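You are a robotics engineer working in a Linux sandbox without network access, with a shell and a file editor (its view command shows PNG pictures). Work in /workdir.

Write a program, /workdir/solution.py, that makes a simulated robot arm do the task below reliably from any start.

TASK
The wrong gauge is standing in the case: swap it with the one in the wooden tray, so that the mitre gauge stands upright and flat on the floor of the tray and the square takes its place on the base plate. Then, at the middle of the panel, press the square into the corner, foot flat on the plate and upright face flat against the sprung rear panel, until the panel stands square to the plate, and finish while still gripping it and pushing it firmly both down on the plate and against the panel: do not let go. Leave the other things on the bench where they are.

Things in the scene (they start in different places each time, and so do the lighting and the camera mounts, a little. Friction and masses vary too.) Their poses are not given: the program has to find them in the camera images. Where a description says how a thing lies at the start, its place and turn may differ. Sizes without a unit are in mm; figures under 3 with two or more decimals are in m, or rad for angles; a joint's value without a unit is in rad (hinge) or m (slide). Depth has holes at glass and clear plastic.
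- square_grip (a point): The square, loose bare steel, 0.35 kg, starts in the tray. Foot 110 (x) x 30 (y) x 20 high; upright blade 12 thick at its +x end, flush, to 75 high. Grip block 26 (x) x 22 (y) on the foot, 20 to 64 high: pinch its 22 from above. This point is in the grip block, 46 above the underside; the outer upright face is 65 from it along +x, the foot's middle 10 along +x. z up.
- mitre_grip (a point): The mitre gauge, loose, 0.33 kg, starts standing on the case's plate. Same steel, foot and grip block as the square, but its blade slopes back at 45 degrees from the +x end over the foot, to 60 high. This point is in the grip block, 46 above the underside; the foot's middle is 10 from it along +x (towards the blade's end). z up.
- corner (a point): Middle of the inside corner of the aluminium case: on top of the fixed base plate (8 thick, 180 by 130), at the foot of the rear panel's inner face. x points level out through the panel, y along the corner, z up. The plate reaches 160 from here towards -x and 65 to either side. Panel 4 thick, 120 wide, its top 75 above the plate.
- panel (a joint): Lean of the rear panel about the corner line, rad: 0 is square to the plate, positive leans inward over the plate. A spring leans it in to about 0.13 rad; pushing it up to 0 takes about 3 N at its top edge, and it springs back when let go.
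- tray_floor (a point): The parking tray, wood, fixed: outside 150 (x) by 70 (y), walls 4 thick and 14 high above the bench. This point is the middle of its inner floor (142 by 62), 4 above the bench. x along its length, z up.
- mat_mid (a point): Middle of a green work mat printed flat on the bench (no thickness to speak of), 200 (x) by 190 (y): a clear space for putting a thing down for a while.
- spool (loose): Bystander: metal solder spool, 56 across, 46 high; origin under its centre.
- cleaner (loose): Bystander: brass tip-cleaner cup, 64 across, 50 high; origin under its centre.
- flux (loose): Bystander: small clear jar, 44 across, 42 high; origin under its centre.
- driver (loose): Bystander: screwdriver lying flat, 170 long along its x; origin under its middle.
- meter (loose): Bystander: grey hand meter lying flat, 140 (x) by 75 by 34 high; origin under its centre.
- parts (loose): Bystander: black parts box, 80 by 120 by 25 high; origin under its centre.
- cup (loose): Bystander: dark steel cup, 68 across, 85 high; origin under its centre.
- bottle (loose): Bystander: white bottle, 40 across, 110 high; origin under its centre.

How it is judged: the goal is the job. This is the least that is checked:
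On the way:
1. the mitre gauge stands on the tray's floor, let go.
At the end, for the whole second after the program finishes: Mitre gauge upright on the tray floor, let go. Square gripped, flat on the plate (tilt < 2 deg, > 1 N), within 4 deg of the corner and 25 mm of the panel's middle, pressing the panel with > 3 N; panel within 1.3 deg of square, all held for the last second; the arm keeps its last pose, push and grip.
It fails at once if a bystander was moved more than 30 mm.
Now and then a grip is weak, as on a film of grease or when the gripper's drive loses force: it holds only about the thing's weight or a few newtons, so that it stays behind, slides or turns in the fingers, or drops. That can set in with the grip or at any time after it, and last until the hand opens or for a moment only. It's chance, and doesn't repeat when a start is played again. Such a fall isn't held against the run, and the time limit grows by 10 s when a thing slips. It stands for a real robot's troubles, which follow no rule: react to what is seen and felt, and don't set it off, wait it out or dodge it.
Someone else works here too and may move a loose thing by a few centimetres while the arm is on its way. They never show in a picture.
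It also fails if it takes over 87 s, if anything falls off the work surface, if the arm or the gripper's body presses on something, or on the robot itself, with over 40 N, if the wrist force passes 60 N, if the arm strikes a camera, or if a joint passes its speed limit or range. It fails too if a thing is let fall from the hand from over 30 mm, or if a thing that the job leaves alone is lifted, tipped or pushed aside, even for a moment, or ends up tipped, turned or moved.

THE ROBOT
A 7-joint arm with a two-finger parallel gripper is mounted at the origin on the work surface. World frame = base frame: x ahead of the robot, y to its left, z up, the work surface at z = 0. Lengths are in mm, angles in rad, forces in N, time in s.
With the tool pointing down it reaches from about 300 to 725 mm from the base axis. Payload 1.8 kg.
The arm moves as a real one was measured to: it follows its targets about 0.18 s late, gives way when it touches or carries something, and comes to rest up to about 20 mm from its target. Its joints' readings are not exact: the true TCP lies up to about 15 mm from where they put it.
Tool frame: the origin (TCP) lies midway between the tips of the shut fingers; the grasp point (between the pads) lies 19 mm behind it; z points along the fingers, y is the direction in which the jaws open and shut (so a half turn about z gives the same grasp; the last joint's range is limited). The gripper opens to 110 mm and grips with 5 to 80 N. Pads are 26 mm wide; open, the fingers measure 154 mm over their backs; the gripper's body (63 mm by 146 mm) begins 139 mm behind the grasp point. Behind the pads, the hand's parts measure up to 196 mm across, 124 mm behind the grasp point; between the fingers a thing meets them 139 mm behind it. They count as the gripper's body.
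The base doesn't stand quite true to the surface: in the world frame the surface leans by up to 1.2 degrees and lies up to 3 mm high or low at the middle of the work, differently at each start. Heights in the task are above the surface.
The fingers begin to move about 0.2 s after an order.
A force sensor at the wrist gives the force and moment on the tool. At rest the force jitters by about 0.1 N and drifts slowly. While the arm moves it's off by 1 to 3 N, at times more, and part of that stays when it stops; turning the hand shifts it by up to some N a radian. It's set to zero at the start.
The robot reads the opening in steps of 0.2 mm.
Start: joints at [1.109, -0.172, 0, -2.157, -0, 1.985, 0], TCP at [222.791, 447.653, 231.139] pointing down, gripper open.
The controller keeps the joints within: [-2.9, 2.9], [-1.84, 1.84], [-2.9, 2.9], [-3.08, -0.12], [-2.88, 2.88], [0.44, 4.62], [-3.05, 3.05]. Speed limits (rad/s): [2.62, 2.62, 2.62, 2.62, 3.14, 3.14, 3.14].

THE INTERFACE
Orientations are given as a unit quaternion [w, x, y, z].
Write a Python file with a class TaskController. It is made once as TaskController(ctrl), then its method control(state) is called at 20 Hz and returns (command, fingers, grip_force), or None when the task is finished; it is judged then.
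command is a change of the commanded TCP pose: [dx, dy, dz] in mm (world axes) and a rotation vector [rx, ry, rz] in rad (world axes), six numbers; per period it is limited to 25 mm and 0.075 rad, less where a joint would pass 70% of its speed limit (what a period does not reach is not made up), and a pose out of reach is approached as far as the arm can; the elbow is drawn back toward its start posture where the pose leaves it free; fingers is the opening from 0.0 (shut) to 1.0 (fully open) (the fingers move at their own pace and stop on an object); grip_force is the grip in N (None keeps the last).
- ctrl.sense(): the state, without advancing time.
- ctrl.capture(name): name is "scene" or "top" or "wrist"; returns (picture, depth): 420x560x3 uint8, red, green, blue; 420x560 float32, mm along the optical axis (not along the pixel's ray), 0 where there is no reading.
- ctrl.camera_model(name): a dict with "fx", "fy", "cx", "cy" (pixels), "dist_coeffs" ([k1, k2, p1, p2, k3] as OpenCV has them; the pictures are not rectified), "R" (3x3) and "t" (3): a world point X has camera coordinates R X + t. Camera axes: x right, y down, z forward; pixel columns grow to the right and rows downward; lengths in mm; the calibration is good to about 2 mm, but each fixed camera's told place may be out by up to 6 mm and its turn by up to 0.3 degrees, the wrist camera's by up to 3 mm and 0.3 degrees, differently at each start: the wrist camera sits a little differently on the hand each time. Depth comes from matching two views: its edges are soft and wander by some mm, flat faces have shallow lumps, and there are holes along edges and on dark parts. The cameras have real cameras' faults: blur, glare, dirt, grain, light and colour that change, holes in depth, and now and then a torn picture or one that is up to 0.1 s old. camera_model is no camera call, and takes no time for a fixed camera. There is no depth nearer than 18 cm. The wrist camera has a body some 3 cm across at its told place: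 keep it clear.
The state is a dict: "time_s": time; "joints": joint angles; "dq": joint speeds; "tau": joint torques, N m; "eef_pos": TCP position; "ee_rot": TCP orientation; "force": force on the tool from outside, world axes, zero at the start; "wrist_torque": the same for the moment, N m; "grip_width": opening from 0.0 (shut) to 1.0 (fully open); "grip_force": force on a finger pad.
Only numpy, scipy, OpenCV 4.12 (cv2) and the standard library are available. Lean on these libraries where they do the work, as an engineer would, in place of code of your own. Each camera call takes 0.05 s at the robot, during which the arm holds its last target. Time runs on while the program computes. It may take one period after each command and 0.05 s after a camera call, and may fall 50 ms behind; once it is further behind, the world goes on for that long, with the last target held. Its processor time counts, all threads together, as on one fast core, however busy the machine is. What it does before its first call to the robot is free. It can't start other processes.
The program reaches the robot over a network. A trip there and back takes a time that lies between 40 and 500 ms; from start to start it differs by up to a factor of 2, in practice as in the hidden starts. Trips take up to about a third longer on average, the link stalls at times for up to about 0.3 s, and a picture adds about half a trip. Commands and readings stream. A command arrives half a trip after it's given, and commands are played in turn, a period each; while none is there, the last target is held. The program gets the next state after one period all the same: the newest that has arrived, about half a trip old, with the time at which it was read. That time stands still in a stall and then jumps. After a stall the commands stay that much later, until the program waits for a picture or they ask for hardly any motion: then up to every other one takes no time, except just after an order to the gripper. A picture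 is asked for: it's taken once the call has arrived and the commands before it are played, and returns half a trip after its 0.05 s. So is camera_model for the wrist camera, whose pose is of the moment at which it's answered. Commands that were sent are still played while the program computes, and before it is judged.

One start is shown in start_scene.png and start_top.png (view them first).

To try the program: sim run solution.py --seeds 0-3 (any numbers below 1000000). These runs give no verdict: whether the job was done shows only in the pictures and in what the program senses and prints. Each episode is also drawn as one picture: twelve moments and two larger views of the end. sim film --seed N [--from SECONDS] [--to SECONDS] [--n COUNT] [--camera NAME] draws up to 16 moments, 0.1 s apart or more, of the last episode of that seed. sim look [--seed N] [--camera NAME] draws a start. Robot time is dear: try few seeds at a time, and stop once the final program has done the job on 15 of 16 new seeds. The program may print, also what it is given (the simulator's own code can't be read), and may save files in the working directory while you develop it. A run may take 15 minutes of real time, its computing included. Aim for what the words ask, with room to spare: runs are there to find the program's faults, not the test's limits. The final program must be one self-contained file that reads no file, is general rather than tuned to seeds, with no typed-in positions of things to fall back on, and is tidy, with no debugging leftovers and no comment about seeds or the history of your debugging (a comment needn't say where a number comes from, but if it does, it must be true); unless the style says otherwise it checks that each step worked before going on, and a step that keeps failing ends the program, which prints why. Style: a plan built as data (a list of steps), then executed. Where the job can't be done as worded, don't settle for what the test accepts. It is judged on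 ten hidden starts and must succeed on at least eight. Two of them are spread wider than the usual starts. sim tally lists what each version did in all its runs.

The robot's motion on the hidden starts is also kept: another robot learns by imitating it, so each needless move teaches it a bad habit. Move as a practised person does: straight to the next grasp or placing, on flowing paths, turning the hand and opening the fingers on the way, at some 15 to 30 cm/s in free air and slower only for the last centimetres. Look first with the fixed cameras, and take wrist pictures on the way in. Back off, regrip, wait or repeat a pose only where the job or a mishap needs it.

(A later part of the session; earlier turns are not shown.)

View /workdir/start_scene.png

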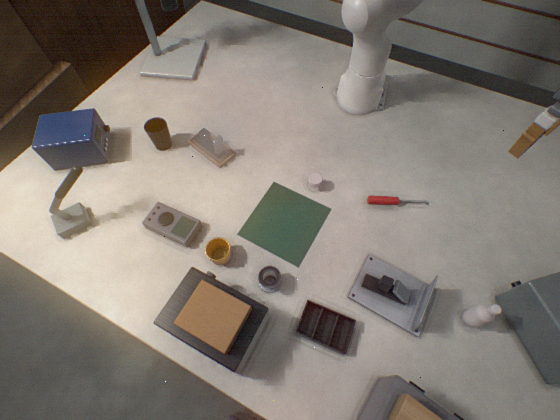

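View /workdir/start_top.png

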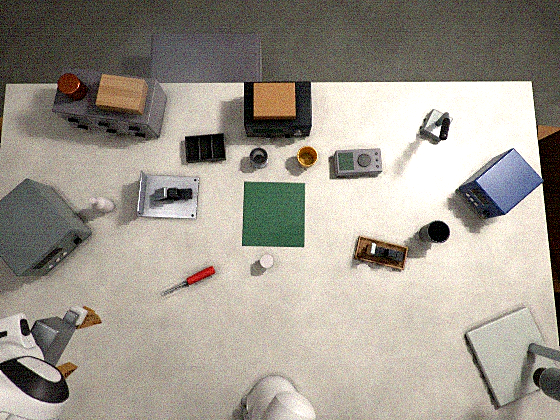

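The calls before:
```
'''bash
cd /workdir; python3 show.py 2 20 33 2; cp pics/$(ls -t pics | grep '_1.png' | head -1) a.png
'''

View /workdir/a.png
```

```text
20.01   545  -184   121 |e  -0.8 -119.4 -15.8   0.0  -0.8   1.7 |o    -2     1    11  -0.6   0.2  -0.3 |F  -0.3  -1.8   0.8 |75.9 0 pick/travel/follow
20.12   548  -151   127 |e   0.1 -109.0 -14.3   0.1  -0.7   1.6 |o    -3     2    11  -0.6   0.3  -0.3 |F   0.8   0.6   0.4 |75.9 0 pick/travel/follow
20.21   550  -124   131 |e  -0.0 -98.6 -11.0   0.2  -0.5   1.6 |o    -3     2    11  -0.6   0.3  -0.4 |F   0.7   1.5  -0.3 |75.9 0 pick/travel/follow
20.32   552   -93   136 |e   0.3 -77.9  -0.2   0.3  -0.3   1.4 |o    -4     2    10  -0.7   0.3  -0.4 |F   0.6  -0.3   0.5 |75.9 0 pick/travel/follow
20.42   553   -66   141 |e   1.1 -54.5  10.7   0.5  -0.2   1.1 |o    -4     3    10  -0.7   0.3  -0.5 |F  -0.4   0.2   0.4 |75.9 0 pick/travel/follow
20.51   554   -43   145 |e   2.0 -31.6  18.8   0.5  -0.2   0.9 |o    -5     2    10  -0.8   0.3  -0.5 |F  -1.0   1.1  -0.2 |75.9 0 pick/travel/glide
20.61   554   -22   148 |e   2.6 -10.7  25.6   0.6  -0.2   0.8 |o    -5     2     9  -0.8   0.3  -0.6 |F   0.3   2.3   0.9 |75.9 0 pick/travel/glide
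20.71   554    -8   147 |e   1.9   3.3  28.9   0.6  -0.0   0.7 |o    -5     1     8  -0.9   0.3  -0.7 |F   1.2   2.1   0.4 |75.9 0 pick/travel/glide
20.81   549    -2   143 |e  -2.3   9.4  29.1   0.5   0.5   0.6 |o    -5    -1     5  -1.0   0.2  -0.8 |F  -0.5   1.5  -0.0 |75.9 0 pick/travel/glide
21.21   544    -6   125 |e  -8.0   6.1  13.2   0.2   0.8   0.2 |o    -2    -4     1  -1.1  -0.1  -0.9 |F  -0.0  -0.1   0.4 |75.9 0 pick/follow
21.31   544    -8   119 |e  -7.2   4.2  13.0   0.5   0.9   0.2 |o     1    -5    -1  -1.2  -0.4  -0.9 |F  -0.1   0.5  -0.3 |75.9 0 pick/follow
21.42   545    -9   115 |e  -6.0   3.2  20.6   1.0   1.2   0.5 |o     2    -6    -1  -1.2  -0.5  -0.9 |F   0.0   0.2  -0.1 |75.9 0 pick/follow
21.51   547   -10   112 |e  -3.4   2.2  31.2   1.3   1.2   0.7 |o     3    -6    -1  -1.2  -0.6  -0.8 |F   0.4   0.1   0.6 |75.9 0 pick/follow
21.61   549   -12   107 |e  -0.5   0.2  39.3   1.2   0.8   0.6 |o     3    -5    -1  -1.1  -0.5  -0.8 |F  -0.4  -0.1   0.6 |75.9 0 pick/follow
21.72   551   -14    97 |e   1.0  -1.9  42.2   0.6   0.3   0.3 |o     2    -5    -1  -1.0  -0.4  -0.7 |F  -0.8  -1.0   1.9 |75.9 0 pick/follow
21.81   551   -15    85 |e   0.6  -2.3  43.4   0.3   0.0   0.1 |o     2    -4    -1  -1.0  -0.4  -0.7 |F   0.0  -1.1  -0.2 |75.9 0 pick/follow
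21.91   550   -14    70 |e  -0.8  -1.3  37.9   0.1   0.0   0.0 |o     2    -4    -1  -1.1  -0.4  -0.7 |F   0.3  -0.5   1.2 |75.9 0 pick/follow
22.01   549   -13    56 |e  -1.6  -0.2  26.5   0.1   0.1  -0.0 |o     3    -4    -1  -1.1  -0.5  -0.7 |F   0.6  -0.4   0.3 |75.9 0 pick/follow
22.12   549   -13    41 |e  -1.9   0.2  12.0   0.1   0.2  -0.0 |o     3    -4    -1  -1.1  -0.5  -0.7 |F  -0.2  -0.4   0.2 |75.9 0 pick/hold/glide
22.22   549   -13    31 |e  -1.9   0.1   1.8   0.1   0.3  -0.0 |o     3    -4    -1  -1.1  -0.5  -0.7 |F   0.5  -0.2  -0.5 |75.9 0 pick/hold/glide
22.32   549   -13    26 |e  -2.0  -0.1  -3.6   0.1   0.4  -0.0 |o     3    -4    -1  -1.1  -0.5  -0.7 |F   0.1  -0.1  -0.7 |75.9 0 pick/hold/glide
22.41   549   -13    25 |e  -2.0  -0.3  -4.6   0.1   0.4  -0.0 |o     3    -4    -1  -1.1  -0.5  -0.7 |F  -0.2  -0.5   0.2 |59.0 0 pick/hold/glide
22.66   549   -13    25 |e  -1.6  -0.4  -5.3   0.0   0.4  -0.0 |o     3    -4     0  -1.1  -0.6  -0.7 |F  -1.3   0.3   1.3 |19.7 50 set_down/travel/follow
22.77   549   -13    25 |e  -1.4  -0.8 -11.6  -0.0   0.4  -0.0 |o     4    -4     2  -1.1  -0.7  -0.7 |F  -1.6  -0.4   2.4 |19.7 50 set_down/travel/follow
22.87   549   -13    25 |e  -0.2  -3.1 -23.8  -0.0   0.3  -0.1 |o     4    -4     3  -1.1  -0.8  -0.7 |F  -1.0  -0.3   0.6 |19.7 50 set_down/travel/follow
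22.97   549   -13    25 |e   3.9 -10.8 -34.2  -0.0   0.3  -0.2 |o     5    -4     4  -1.1  -0.8  -0.7 |F  -0.4  -0.4  -3.7 |19.7 50 set_down/travel/follow
23.07   550   -12    27 |e  13.0 -25.3 -37.3  -0.1   0.1  -0.5 |o     4    -4     4  -1.1  -0.8  -0.8 |F  -0.3  -0.0  -4.8 |19.7 50 set_down/travel/follow
23.17   551   -10    34 |e  25.3 -44.1 -33.3  -0.2  -0.2  -0.9 |o     4    -5     4  -1.0  -0.7  -0.8 |F   0.4  -1.2  -4.0 |19.7 50 set_down/travel/follow
23.26   551    -4    43 |e  37.0 -61.5 -26.5  -0.3  -0.3  -1.4 |o     3    -6     5  -1.0  -0.6  -0.9 |F   0.8  -1.8  -4.0 |19.7 50 set_down/travel/follow
23.36   548    10    53 |e  45.9 -71.5 -19.2  -0.3  -0.4  -1.7 |o     3    -8     6  -1.0  -0.6  -0.9 |F   1.6  -1.0  -2.1 |19.7 50 set_down/travel/follow
23.47   539    33    60 |e  48.9 -71.9 -14.8  -0.3  -0.4  -1.8 |o     2    -8     7  -1.0  -0.5  -0.9 |F   1.0  -0.7  -2.2 |19.7 50 set_down/travel/follow
23.57   526    58    64 |e  48.4 -70.2 -13.8  -0.2  -0.2  -1.7 |o     1    -9     7  -1.0  -0.5  -0.9 |F   1.3  -0.3  -2.6 |19.7 50 set_down/travel/follow
23.67   512    83    67 |e  46.1 -68.3 -13.7  -0.3  -0.0  -1.6 |o     1    -9     7  -1.0  -0.5  -0.9 |F   0.6   0.5  -3.1 |19.7 50 set_down/travel/follow
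23.77   497   106    70 |e  43.9 -68.2 -13.7  -0.4   0.1  -1.5 |o     0    -9     8  -1.0  -0.5  -0.9 |F   0.9   1.0  -2.6 |19.7 50 set_down/travel/follow
23.86   485   126    72 |e  43.6 -71.9 -13.7  -0.6   0.1  -1.5 |o    -0   -10     8  -0.9  -0.5  -1.0 |F   0.5  -0.3  -3.1 |19.7 50 set_down/travel/follow
23.96   472   147    76 |e  42.9 -74.3 -13.3  -0.7   0.1  -1.5 |o    -0   -10     9  -0.9  -0.5  -1.0 |F  -0.7  -1.0  -3.4 |19.7 50 set_down/travel/follow
24.06   460   169    79 |e  42.2 -75.8 -12.6  -0.9   0.0  -1.4 |o    -1   -10     9  -0.8  -0.5  -1.0 |F   0.1  -0.5  -3.7 |19.7 50 set_down/travel/follow
24.17   446   193    82 |e  37.9 -69.7  -9.9  -1.0  -0.0  -1.2 |o    -1   -10     9  -0.7  -0.5  -1.1 |F   0.4   0.8  -3.5 |19.7 50 set_down/travel/follow
24.24   436   210    85 |e  34.5 -64.3  -3.3  -1.0  -0.1  -1.1 |o    -1   -10     9  -0.7  -0.5  -1.1 |F  -0.1  -0.4  -2.6 |19.7 50 set_down/travel/follow
24.36   422   237    89 |e  22.7 -43.3   8.3  -0.9  -0.2  -0.6 |o    -1   -10     9  -0.6  -0.5  -1.1 |F  -1.2   0.8  -3.4 |19.7 50 set_down/travel/follow
24.46   411   255    90 |e  12.4 -25.6  14.2  -0.8  -0.3  -0.2 |o    -1   -10    10  -0.5  -0.5  -1.2 |F  -0.5   0.9  -1.9 |19.7 50 set_down/travel/glide
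24.56   402   267    89 |e   3.4 -14.1  17.1  -0.8  -0.2   0.1 |o    -0   -10    10  -0.4  -0.4  -1.2 |F  -0.4   0.8  -2.5 |19.7 50 set_down/travel/glide
24.66   395   270    86 |e  -3.2 -10.9  18.3  -1.0   0.1   0.2 |o     1    -9    10  -0.2  -0.5  -1.3 |F  -0.6   0.8  -3.0 |19.7 50 set_down/travel/glide
24.77   393   269    82 |e  -6.0 -11.9  18.4  -1.1   0.3   0.1 |o     3    -5     9   0.1  -0.6  -1.3 |F  -0.5   0.5  -3.5 |19.7 50 set_down/travel/glide
25.02   396   269    72 |e  -2.2 -12.2  11.0  -0.6   0.3  -0.3 |o     3    -1     8   0.2  -0.7  -1.1 |F   0.3   0.5  -3.8 |19.7 50 set_down/follow
25.06   397   269    71 |e  -2.1 -11.8  18.0  -0.7   0.4  -0.2 |o     3    -0     8   0.2  -0.7  -1.1 |F  -0.0   0.1  -3.6 |19.7 50 set_down/follow
25.22   396   271    66 |e  -2.4  -9.8  23.7  -0.6   0.5  -0.1 |o     4     1     8   0.3  -0.8  -1.1 |F   0.2   0.0  -3.5 |19.7 50 set_down/follow
25.32   396   274    65 |e  -2.8  -7.6  26.9  -0.5   0.5   0.0 |o     5     3     7   0.3  -0.9  -1.1 |F  -0.4  -0.1  -3.8 |19.7 50 set_down/follow
25.43   396   276    62 |e  -2.6  -5.0  26.9  -0.3   0.4   0.0 |o     5     3     7   0.3  -0.9  -1.1 |F  -0.1   0.2  -2.6 |19.7 50 set_down/touch_down/glide
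25.52   397   279    57 |e  -1.8  -2.6  23.8   0.0   0.2  -0.1 |o     5     3     7   0.3  -0.9  -1.1 |F  -0.3   0.0  -2.2 |19.7 50 set_down/touch_down/glide
25.62   397   280    50 |e  -1.7  -0.7  18.5   0.3   0.2  -0.2 |o     5     3     7   0.2  -0.9  -1.0 |F  -0.1   0.3  -3.4 |19.7 50 set_down/touch_down/glide
25.73   397   282    41 |e  -2.3   0.7  12.5   0.4   0.5  -0.3 |o     6     3     7   0.1  -1.0  -0.9 |F  -0.3  -0.0  -3.2 |19.7 50 set_down/touch_down/glide
25.82   396   282    37 |e  -2.7   1.1   9.9   0.5   0.6  -0.3 |o     7     2     7   0.0  -1.2  -0.9 |F  -0.1   0.3  -3.9 |19.7 50 set_down/touch_down/glide
25.93   396   283    36 |e  -2.4   1.7  11.1   0.5   0.5  -0.3 |o     7     2     7  -0.1  -1.3  -0.8 |F  -0.6   0.0  -0.2 |19.7 50 set_down/touch_down/glide
26.02   396   283    36 |e  -3.5  -2.6  11.0   0.4   0.5  -0.3 |o     7     2     7  -0.1  -1.4  -0.8 |F  -1.4  -0.2   0.6 |19.7 50 press/glide
26.12   396   283    36 |e  -4.5  -7.0  10.9   0.2   0.3  -0.3 |o     7     2     7  -0.1  -1.4  -0.7 |F  -2.5  -0.8   1.9 |19.7 50 press/glide
26.23   397   283    36 |e  -5.3 -11.3  10.8   0.1   0.2  -0.1 |o     7     2     7  -0.1  -1.4  -0.7 |F  -3.0  -1.1   2.8 |19.7 50 press/glide
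26.32   397   283    36 |e  -6.1 -15.6  10.8  -0.0   0.1  -0.0 |o     7     2     7  -0.1  -1.4  -0.7 |F  -3.0  -2.2   4.5 |19.7 50 press/glide
26.37   397   283    36 |e  -7.2 -19.9  10.7  -0.1   0.0   0.0 |o     7     2     7  -0.1  -1.4  -0.8 |F  -2.8  -3.1   5.3 |19.7 50 press/glide
26.37   397   283    36 |e  -8.2 -24.3  10.6  -0.1   0.0   0.0 |o     7     2     7  -0.1  -1.4  -0.8 |F  -2.8  -3.1   5.3 |19.7 50 press/glide
26.62   398   285    36 |e  -8.5 -26.8  11.0  -0.3  -0.3   0.0 |o     7     2     7   0.1  -1.3  -0.8 |F  -1.2  -4.1   3.1 |19.7 50 press/glide
26.72   399   287    36 |e  -7.9 -26.1  10.6  -0.3  -0.4  -0.0 |o     7     2     7   0.1  -1.1  -0.8 |F  -1.4  -4.0   3.1 |19.7 50 press/press_with/glide
26.82   400   291    36 |e  -7.0 -24.5  10.1  -0.2  -0.5  -0.0 |o     7     2     7   0.2  -1.0  -0.7 |F  -1.6  -4.5   4.0 |19.7 50 press/press_with/glide
26.93   402   296    36 |e  -5.6 -21.6   9.7  -0.1  -0.6  -0.1 |o     7     2     7   0.1  -0.9  -0.7 |F  -2.1  -4.3   2.8 |19.7 50 press/press_with/glide
27.02   404   299    36 |e  -4.3 -19.7   9.1  -0.0  -0.6   0.0 |o     7     2     7   0.1  -0.8  -0.8 |F  -2.9  -6.0   5.3 |19.7 50 press/press_with/glide
27.12   404   300    36 |e  -3.9 -20.0   8.2  -0.0  -0.6   0.1 |o     7     2     7   0.1  -0.7  -0.8 |F  -3.2  -6.2   5.0 |19.7 50 press/press_with/glide
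27.23   405   301    36 |e  -3.7 -20.6   7.5  -0.1  -0.6   0.1 |o     7     2     7   0.2  -0.6  -0.8 |F  -2.5  -6.5   4.3 |19.7 50 press/press_with/glide
27.32   405   302    36 |e  -3.4 -21.0   6.8  -0.1  -0.5   0.2 |o     7     2     7   0.2  -0.5  -0.9 |F  -2.7  -6.2   4.5 |19.7 50 press/press_with/glide
27.43   406   303    36 |e  -2.9 -21.2   6.3  -0.2  -0.4   0.3 |o     7     2     7   0.3  -0.4  -0.9 |F  -3.3  -6.4   4.0 |19.7 50 press/press_with/glide
27.52   406   304    36 |e  -2.7 -21.5   5.8  -0.3  -0.3   0.3 |o     7     2     7   0.3  -0.4  -1.0 |F  -2.9  -6.4   3.7 |19.7 50 press/press_with/glide
27.61   406   305    36 |e  -2.7 -22.2   5.1  -0.4  -0.2   0.3 |o     7     2     7   0.4  -0.4  -1.0 |F  -3.4  -7.0   3.5 |19.7 50 press/press_with/glide
27.72   406   305    37 |e  -2.8 -23.4   4.8  -0.5  -0.1   0.2 |o     7     2     7   0.6  -0.4  -1.1 |F  -3.1  -7.1   3.7 |19.7 50 press/press_with/glide
27.82   406   305    37 |e  -2.9 -24.4   4.5  -0.6   0.0   0.2 |o     7     2     7   0.7  -0.4  -1.1 |F  -3.4  -7.5   3.2 |19.7 50 press/press_with/glide
27.92   406   305    37 |e  -2.9 -25.4   4.2  -0.7   0.1   0.1 |o     7     2     7   0.9  -0.4  -1.1 |F  -3.5  -7.9   3.3 |19.7 50 press/press_with/glide
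28.02   406   305    37 |e  -2.9 -26.4   3.8  -0.8   0.1   0.1 |o     7     2     7   1.0  -0.5  -1.1 |F  -3.4  -8.0   3.1 |19.7 50 press/press_with/glide
28.12   406   305    37 |e  -2.9 -27.4   3.5  -0.8   0.1   0.1 |o     7     2     7   1.2  -0.5  -1.2 |F  -3.5  -8.2   3.0 |19.7 50 press/press_with/glide
28.23   406   305    37 |e  -2.9 -28.3   3.1  -0.8   0.1   0.1 |o     7     2     7   1.3  -0.5  -1.2 |F  -3.3  -8.6   3.3 |19.7 50 press/press_with/glide
28.32   406   305    37 |e  -2.9 -29.0   2.7  -0.8   0.1   0.1 |o     7     2     7   1.5  -0.5  -1.2 |F  -3.7  -9.0   3.5 |19.7 50 press/press_with/glide
28.36   406   305    37 |e  -2.9 -29.4   2.5  -0.8   0.1   0.1 |o     7     2     7   1.6  -0.5  -1.2 |F  -3.8  -9.0   3.4 |19.7 50 press/press_with/glide
28.52   406   305    37 |e  -3.0 -30.0   2.8  -0.8   0.2  -0.0 |o     7     2     7   1.8  -0.6  -1.2 |F  -3.8  -9.9   4.0 |19.7 50 press/press_with/glide
28.62   406   305    37 |e  -3.1 -30.6   4.0  -0.7   0.2  -0.1 |o     7     2     7   1.9  -0.6  -1.1 |F  -3.6  -9.9   3.5 |19.7 50 press/press_with/glide
28.73   406   305    37 |e  -3.1 -31.2   5.2  -0.7   0.2  -0.2 |o     7     2     7   2.1  -0.7  -1.1 |F  -3.5 -10.2   3.8 |19.7 50 press/press_with/glide
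28.82   406   305    37 |e  -3.2 -31.7   6.4  -0.7   0.2  -0.3 |o     7     2     7   2.2  -0.7  -1.0 |F  -3.7 -10.6   3.9 |19.7 50 press/press_with/glide
28.93   406   305    37 |e  -3.2 -32.1   7.6  -0.7   0.3  -0.3 |o     7     2     7   2.3  -0.8  -0.9 |F  -3.8 -10.7   4.1 |19.7 50 press/press_with/glide
29.02   406   305    37 |e  -3.3 -32.4   8.7  -0.7   0.3  -0.4 |o     7     2     7   2.4  -0.8  -0.8 |F  -4.1 -11.3   4.3 |19.7 50 press/press_with/glide
29.12   406   305    37 |e  -3.2 -32.7   9.7  -0.6   0.3  -0.4 |o     7     2     7   2.6  -0.9  -0.7 |F  -4.2 -11.7   4.6 |19.7 50 press/press_with/glide
29.23   406   305    37 |e  -3.1 -32.8  10.6  -0.6   0.3  -0.5 |o     7     2     7   2.7  -1.0  -0.6 |F  -4.6 -12.4   5.6 |19.7 50 press/press_with/glide
29.32   406   305    37 |e  -2.9 -32.9  11.3  -0.6   0.3  -0.5 |o     7     2     7   2.8  -1.0  -0.5 |F  -4.8 -12.5   6.0 |19.9 50 press/press_with/glide
29.41   406   305    37 |e  -2.7 -32.9  11.9  -0.6   0.3  -0.6 |o     7     2     7   2.9  -1.1  -0.4 |F  -5.0 -12.7   6.7 |19.9 50 press/press_with/glide
29.52   405   305    37 |e  -2.5 -32.9  12.4  -0.6   0.4  -0.6 |o     7     2     7   3.0  -1.2  -0.3 |F  -4.9 -12.8   7.0 |19.9 50 press/press_with/glide
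29.62   405   305    37 |e  -2.3 -32.8  12.8  -0.6   0.4  -0.7 |o     7     2     7   3.1  -1.3  -0.1 |F  -4.8 -13.1   7.2 |19.9 50 press/press_with/glide
29.73   405   305    37 |e  -2.1 -32.8  13.2  -0.6   0.4  -0.7 |o     7     2     7   3.2  -1.3   0.0 |F  -4.6 -12.6   7.4 |19.9 50 press/press_with/glide
29.82   405   305    37 |e  -2.0 -32.9  13.3  -0.5   0.4  -0.6 |o     7     2     7   3.3  -1.4   0.1 |F  -4.8 -13.1   8.1 |19.9 50 confirm/hold/glide
29.92   405   305    36 |e  -2.0 -33.0  13.1  -0.5   0.4  -0.5 |o     7     2     7   3.4  -1.5   0.2 |F  -5.4 -13.8   9.2 |19.9 50 confirm/hold/glide
30.29   405   305    36 |e  -2.0 -33.0  12.9  -0.3   0.4  -0.4 |o     7     2     7   3.4  -1.5   0.2 |F  -6.3 -14.5  12.0 |19.9 50
```

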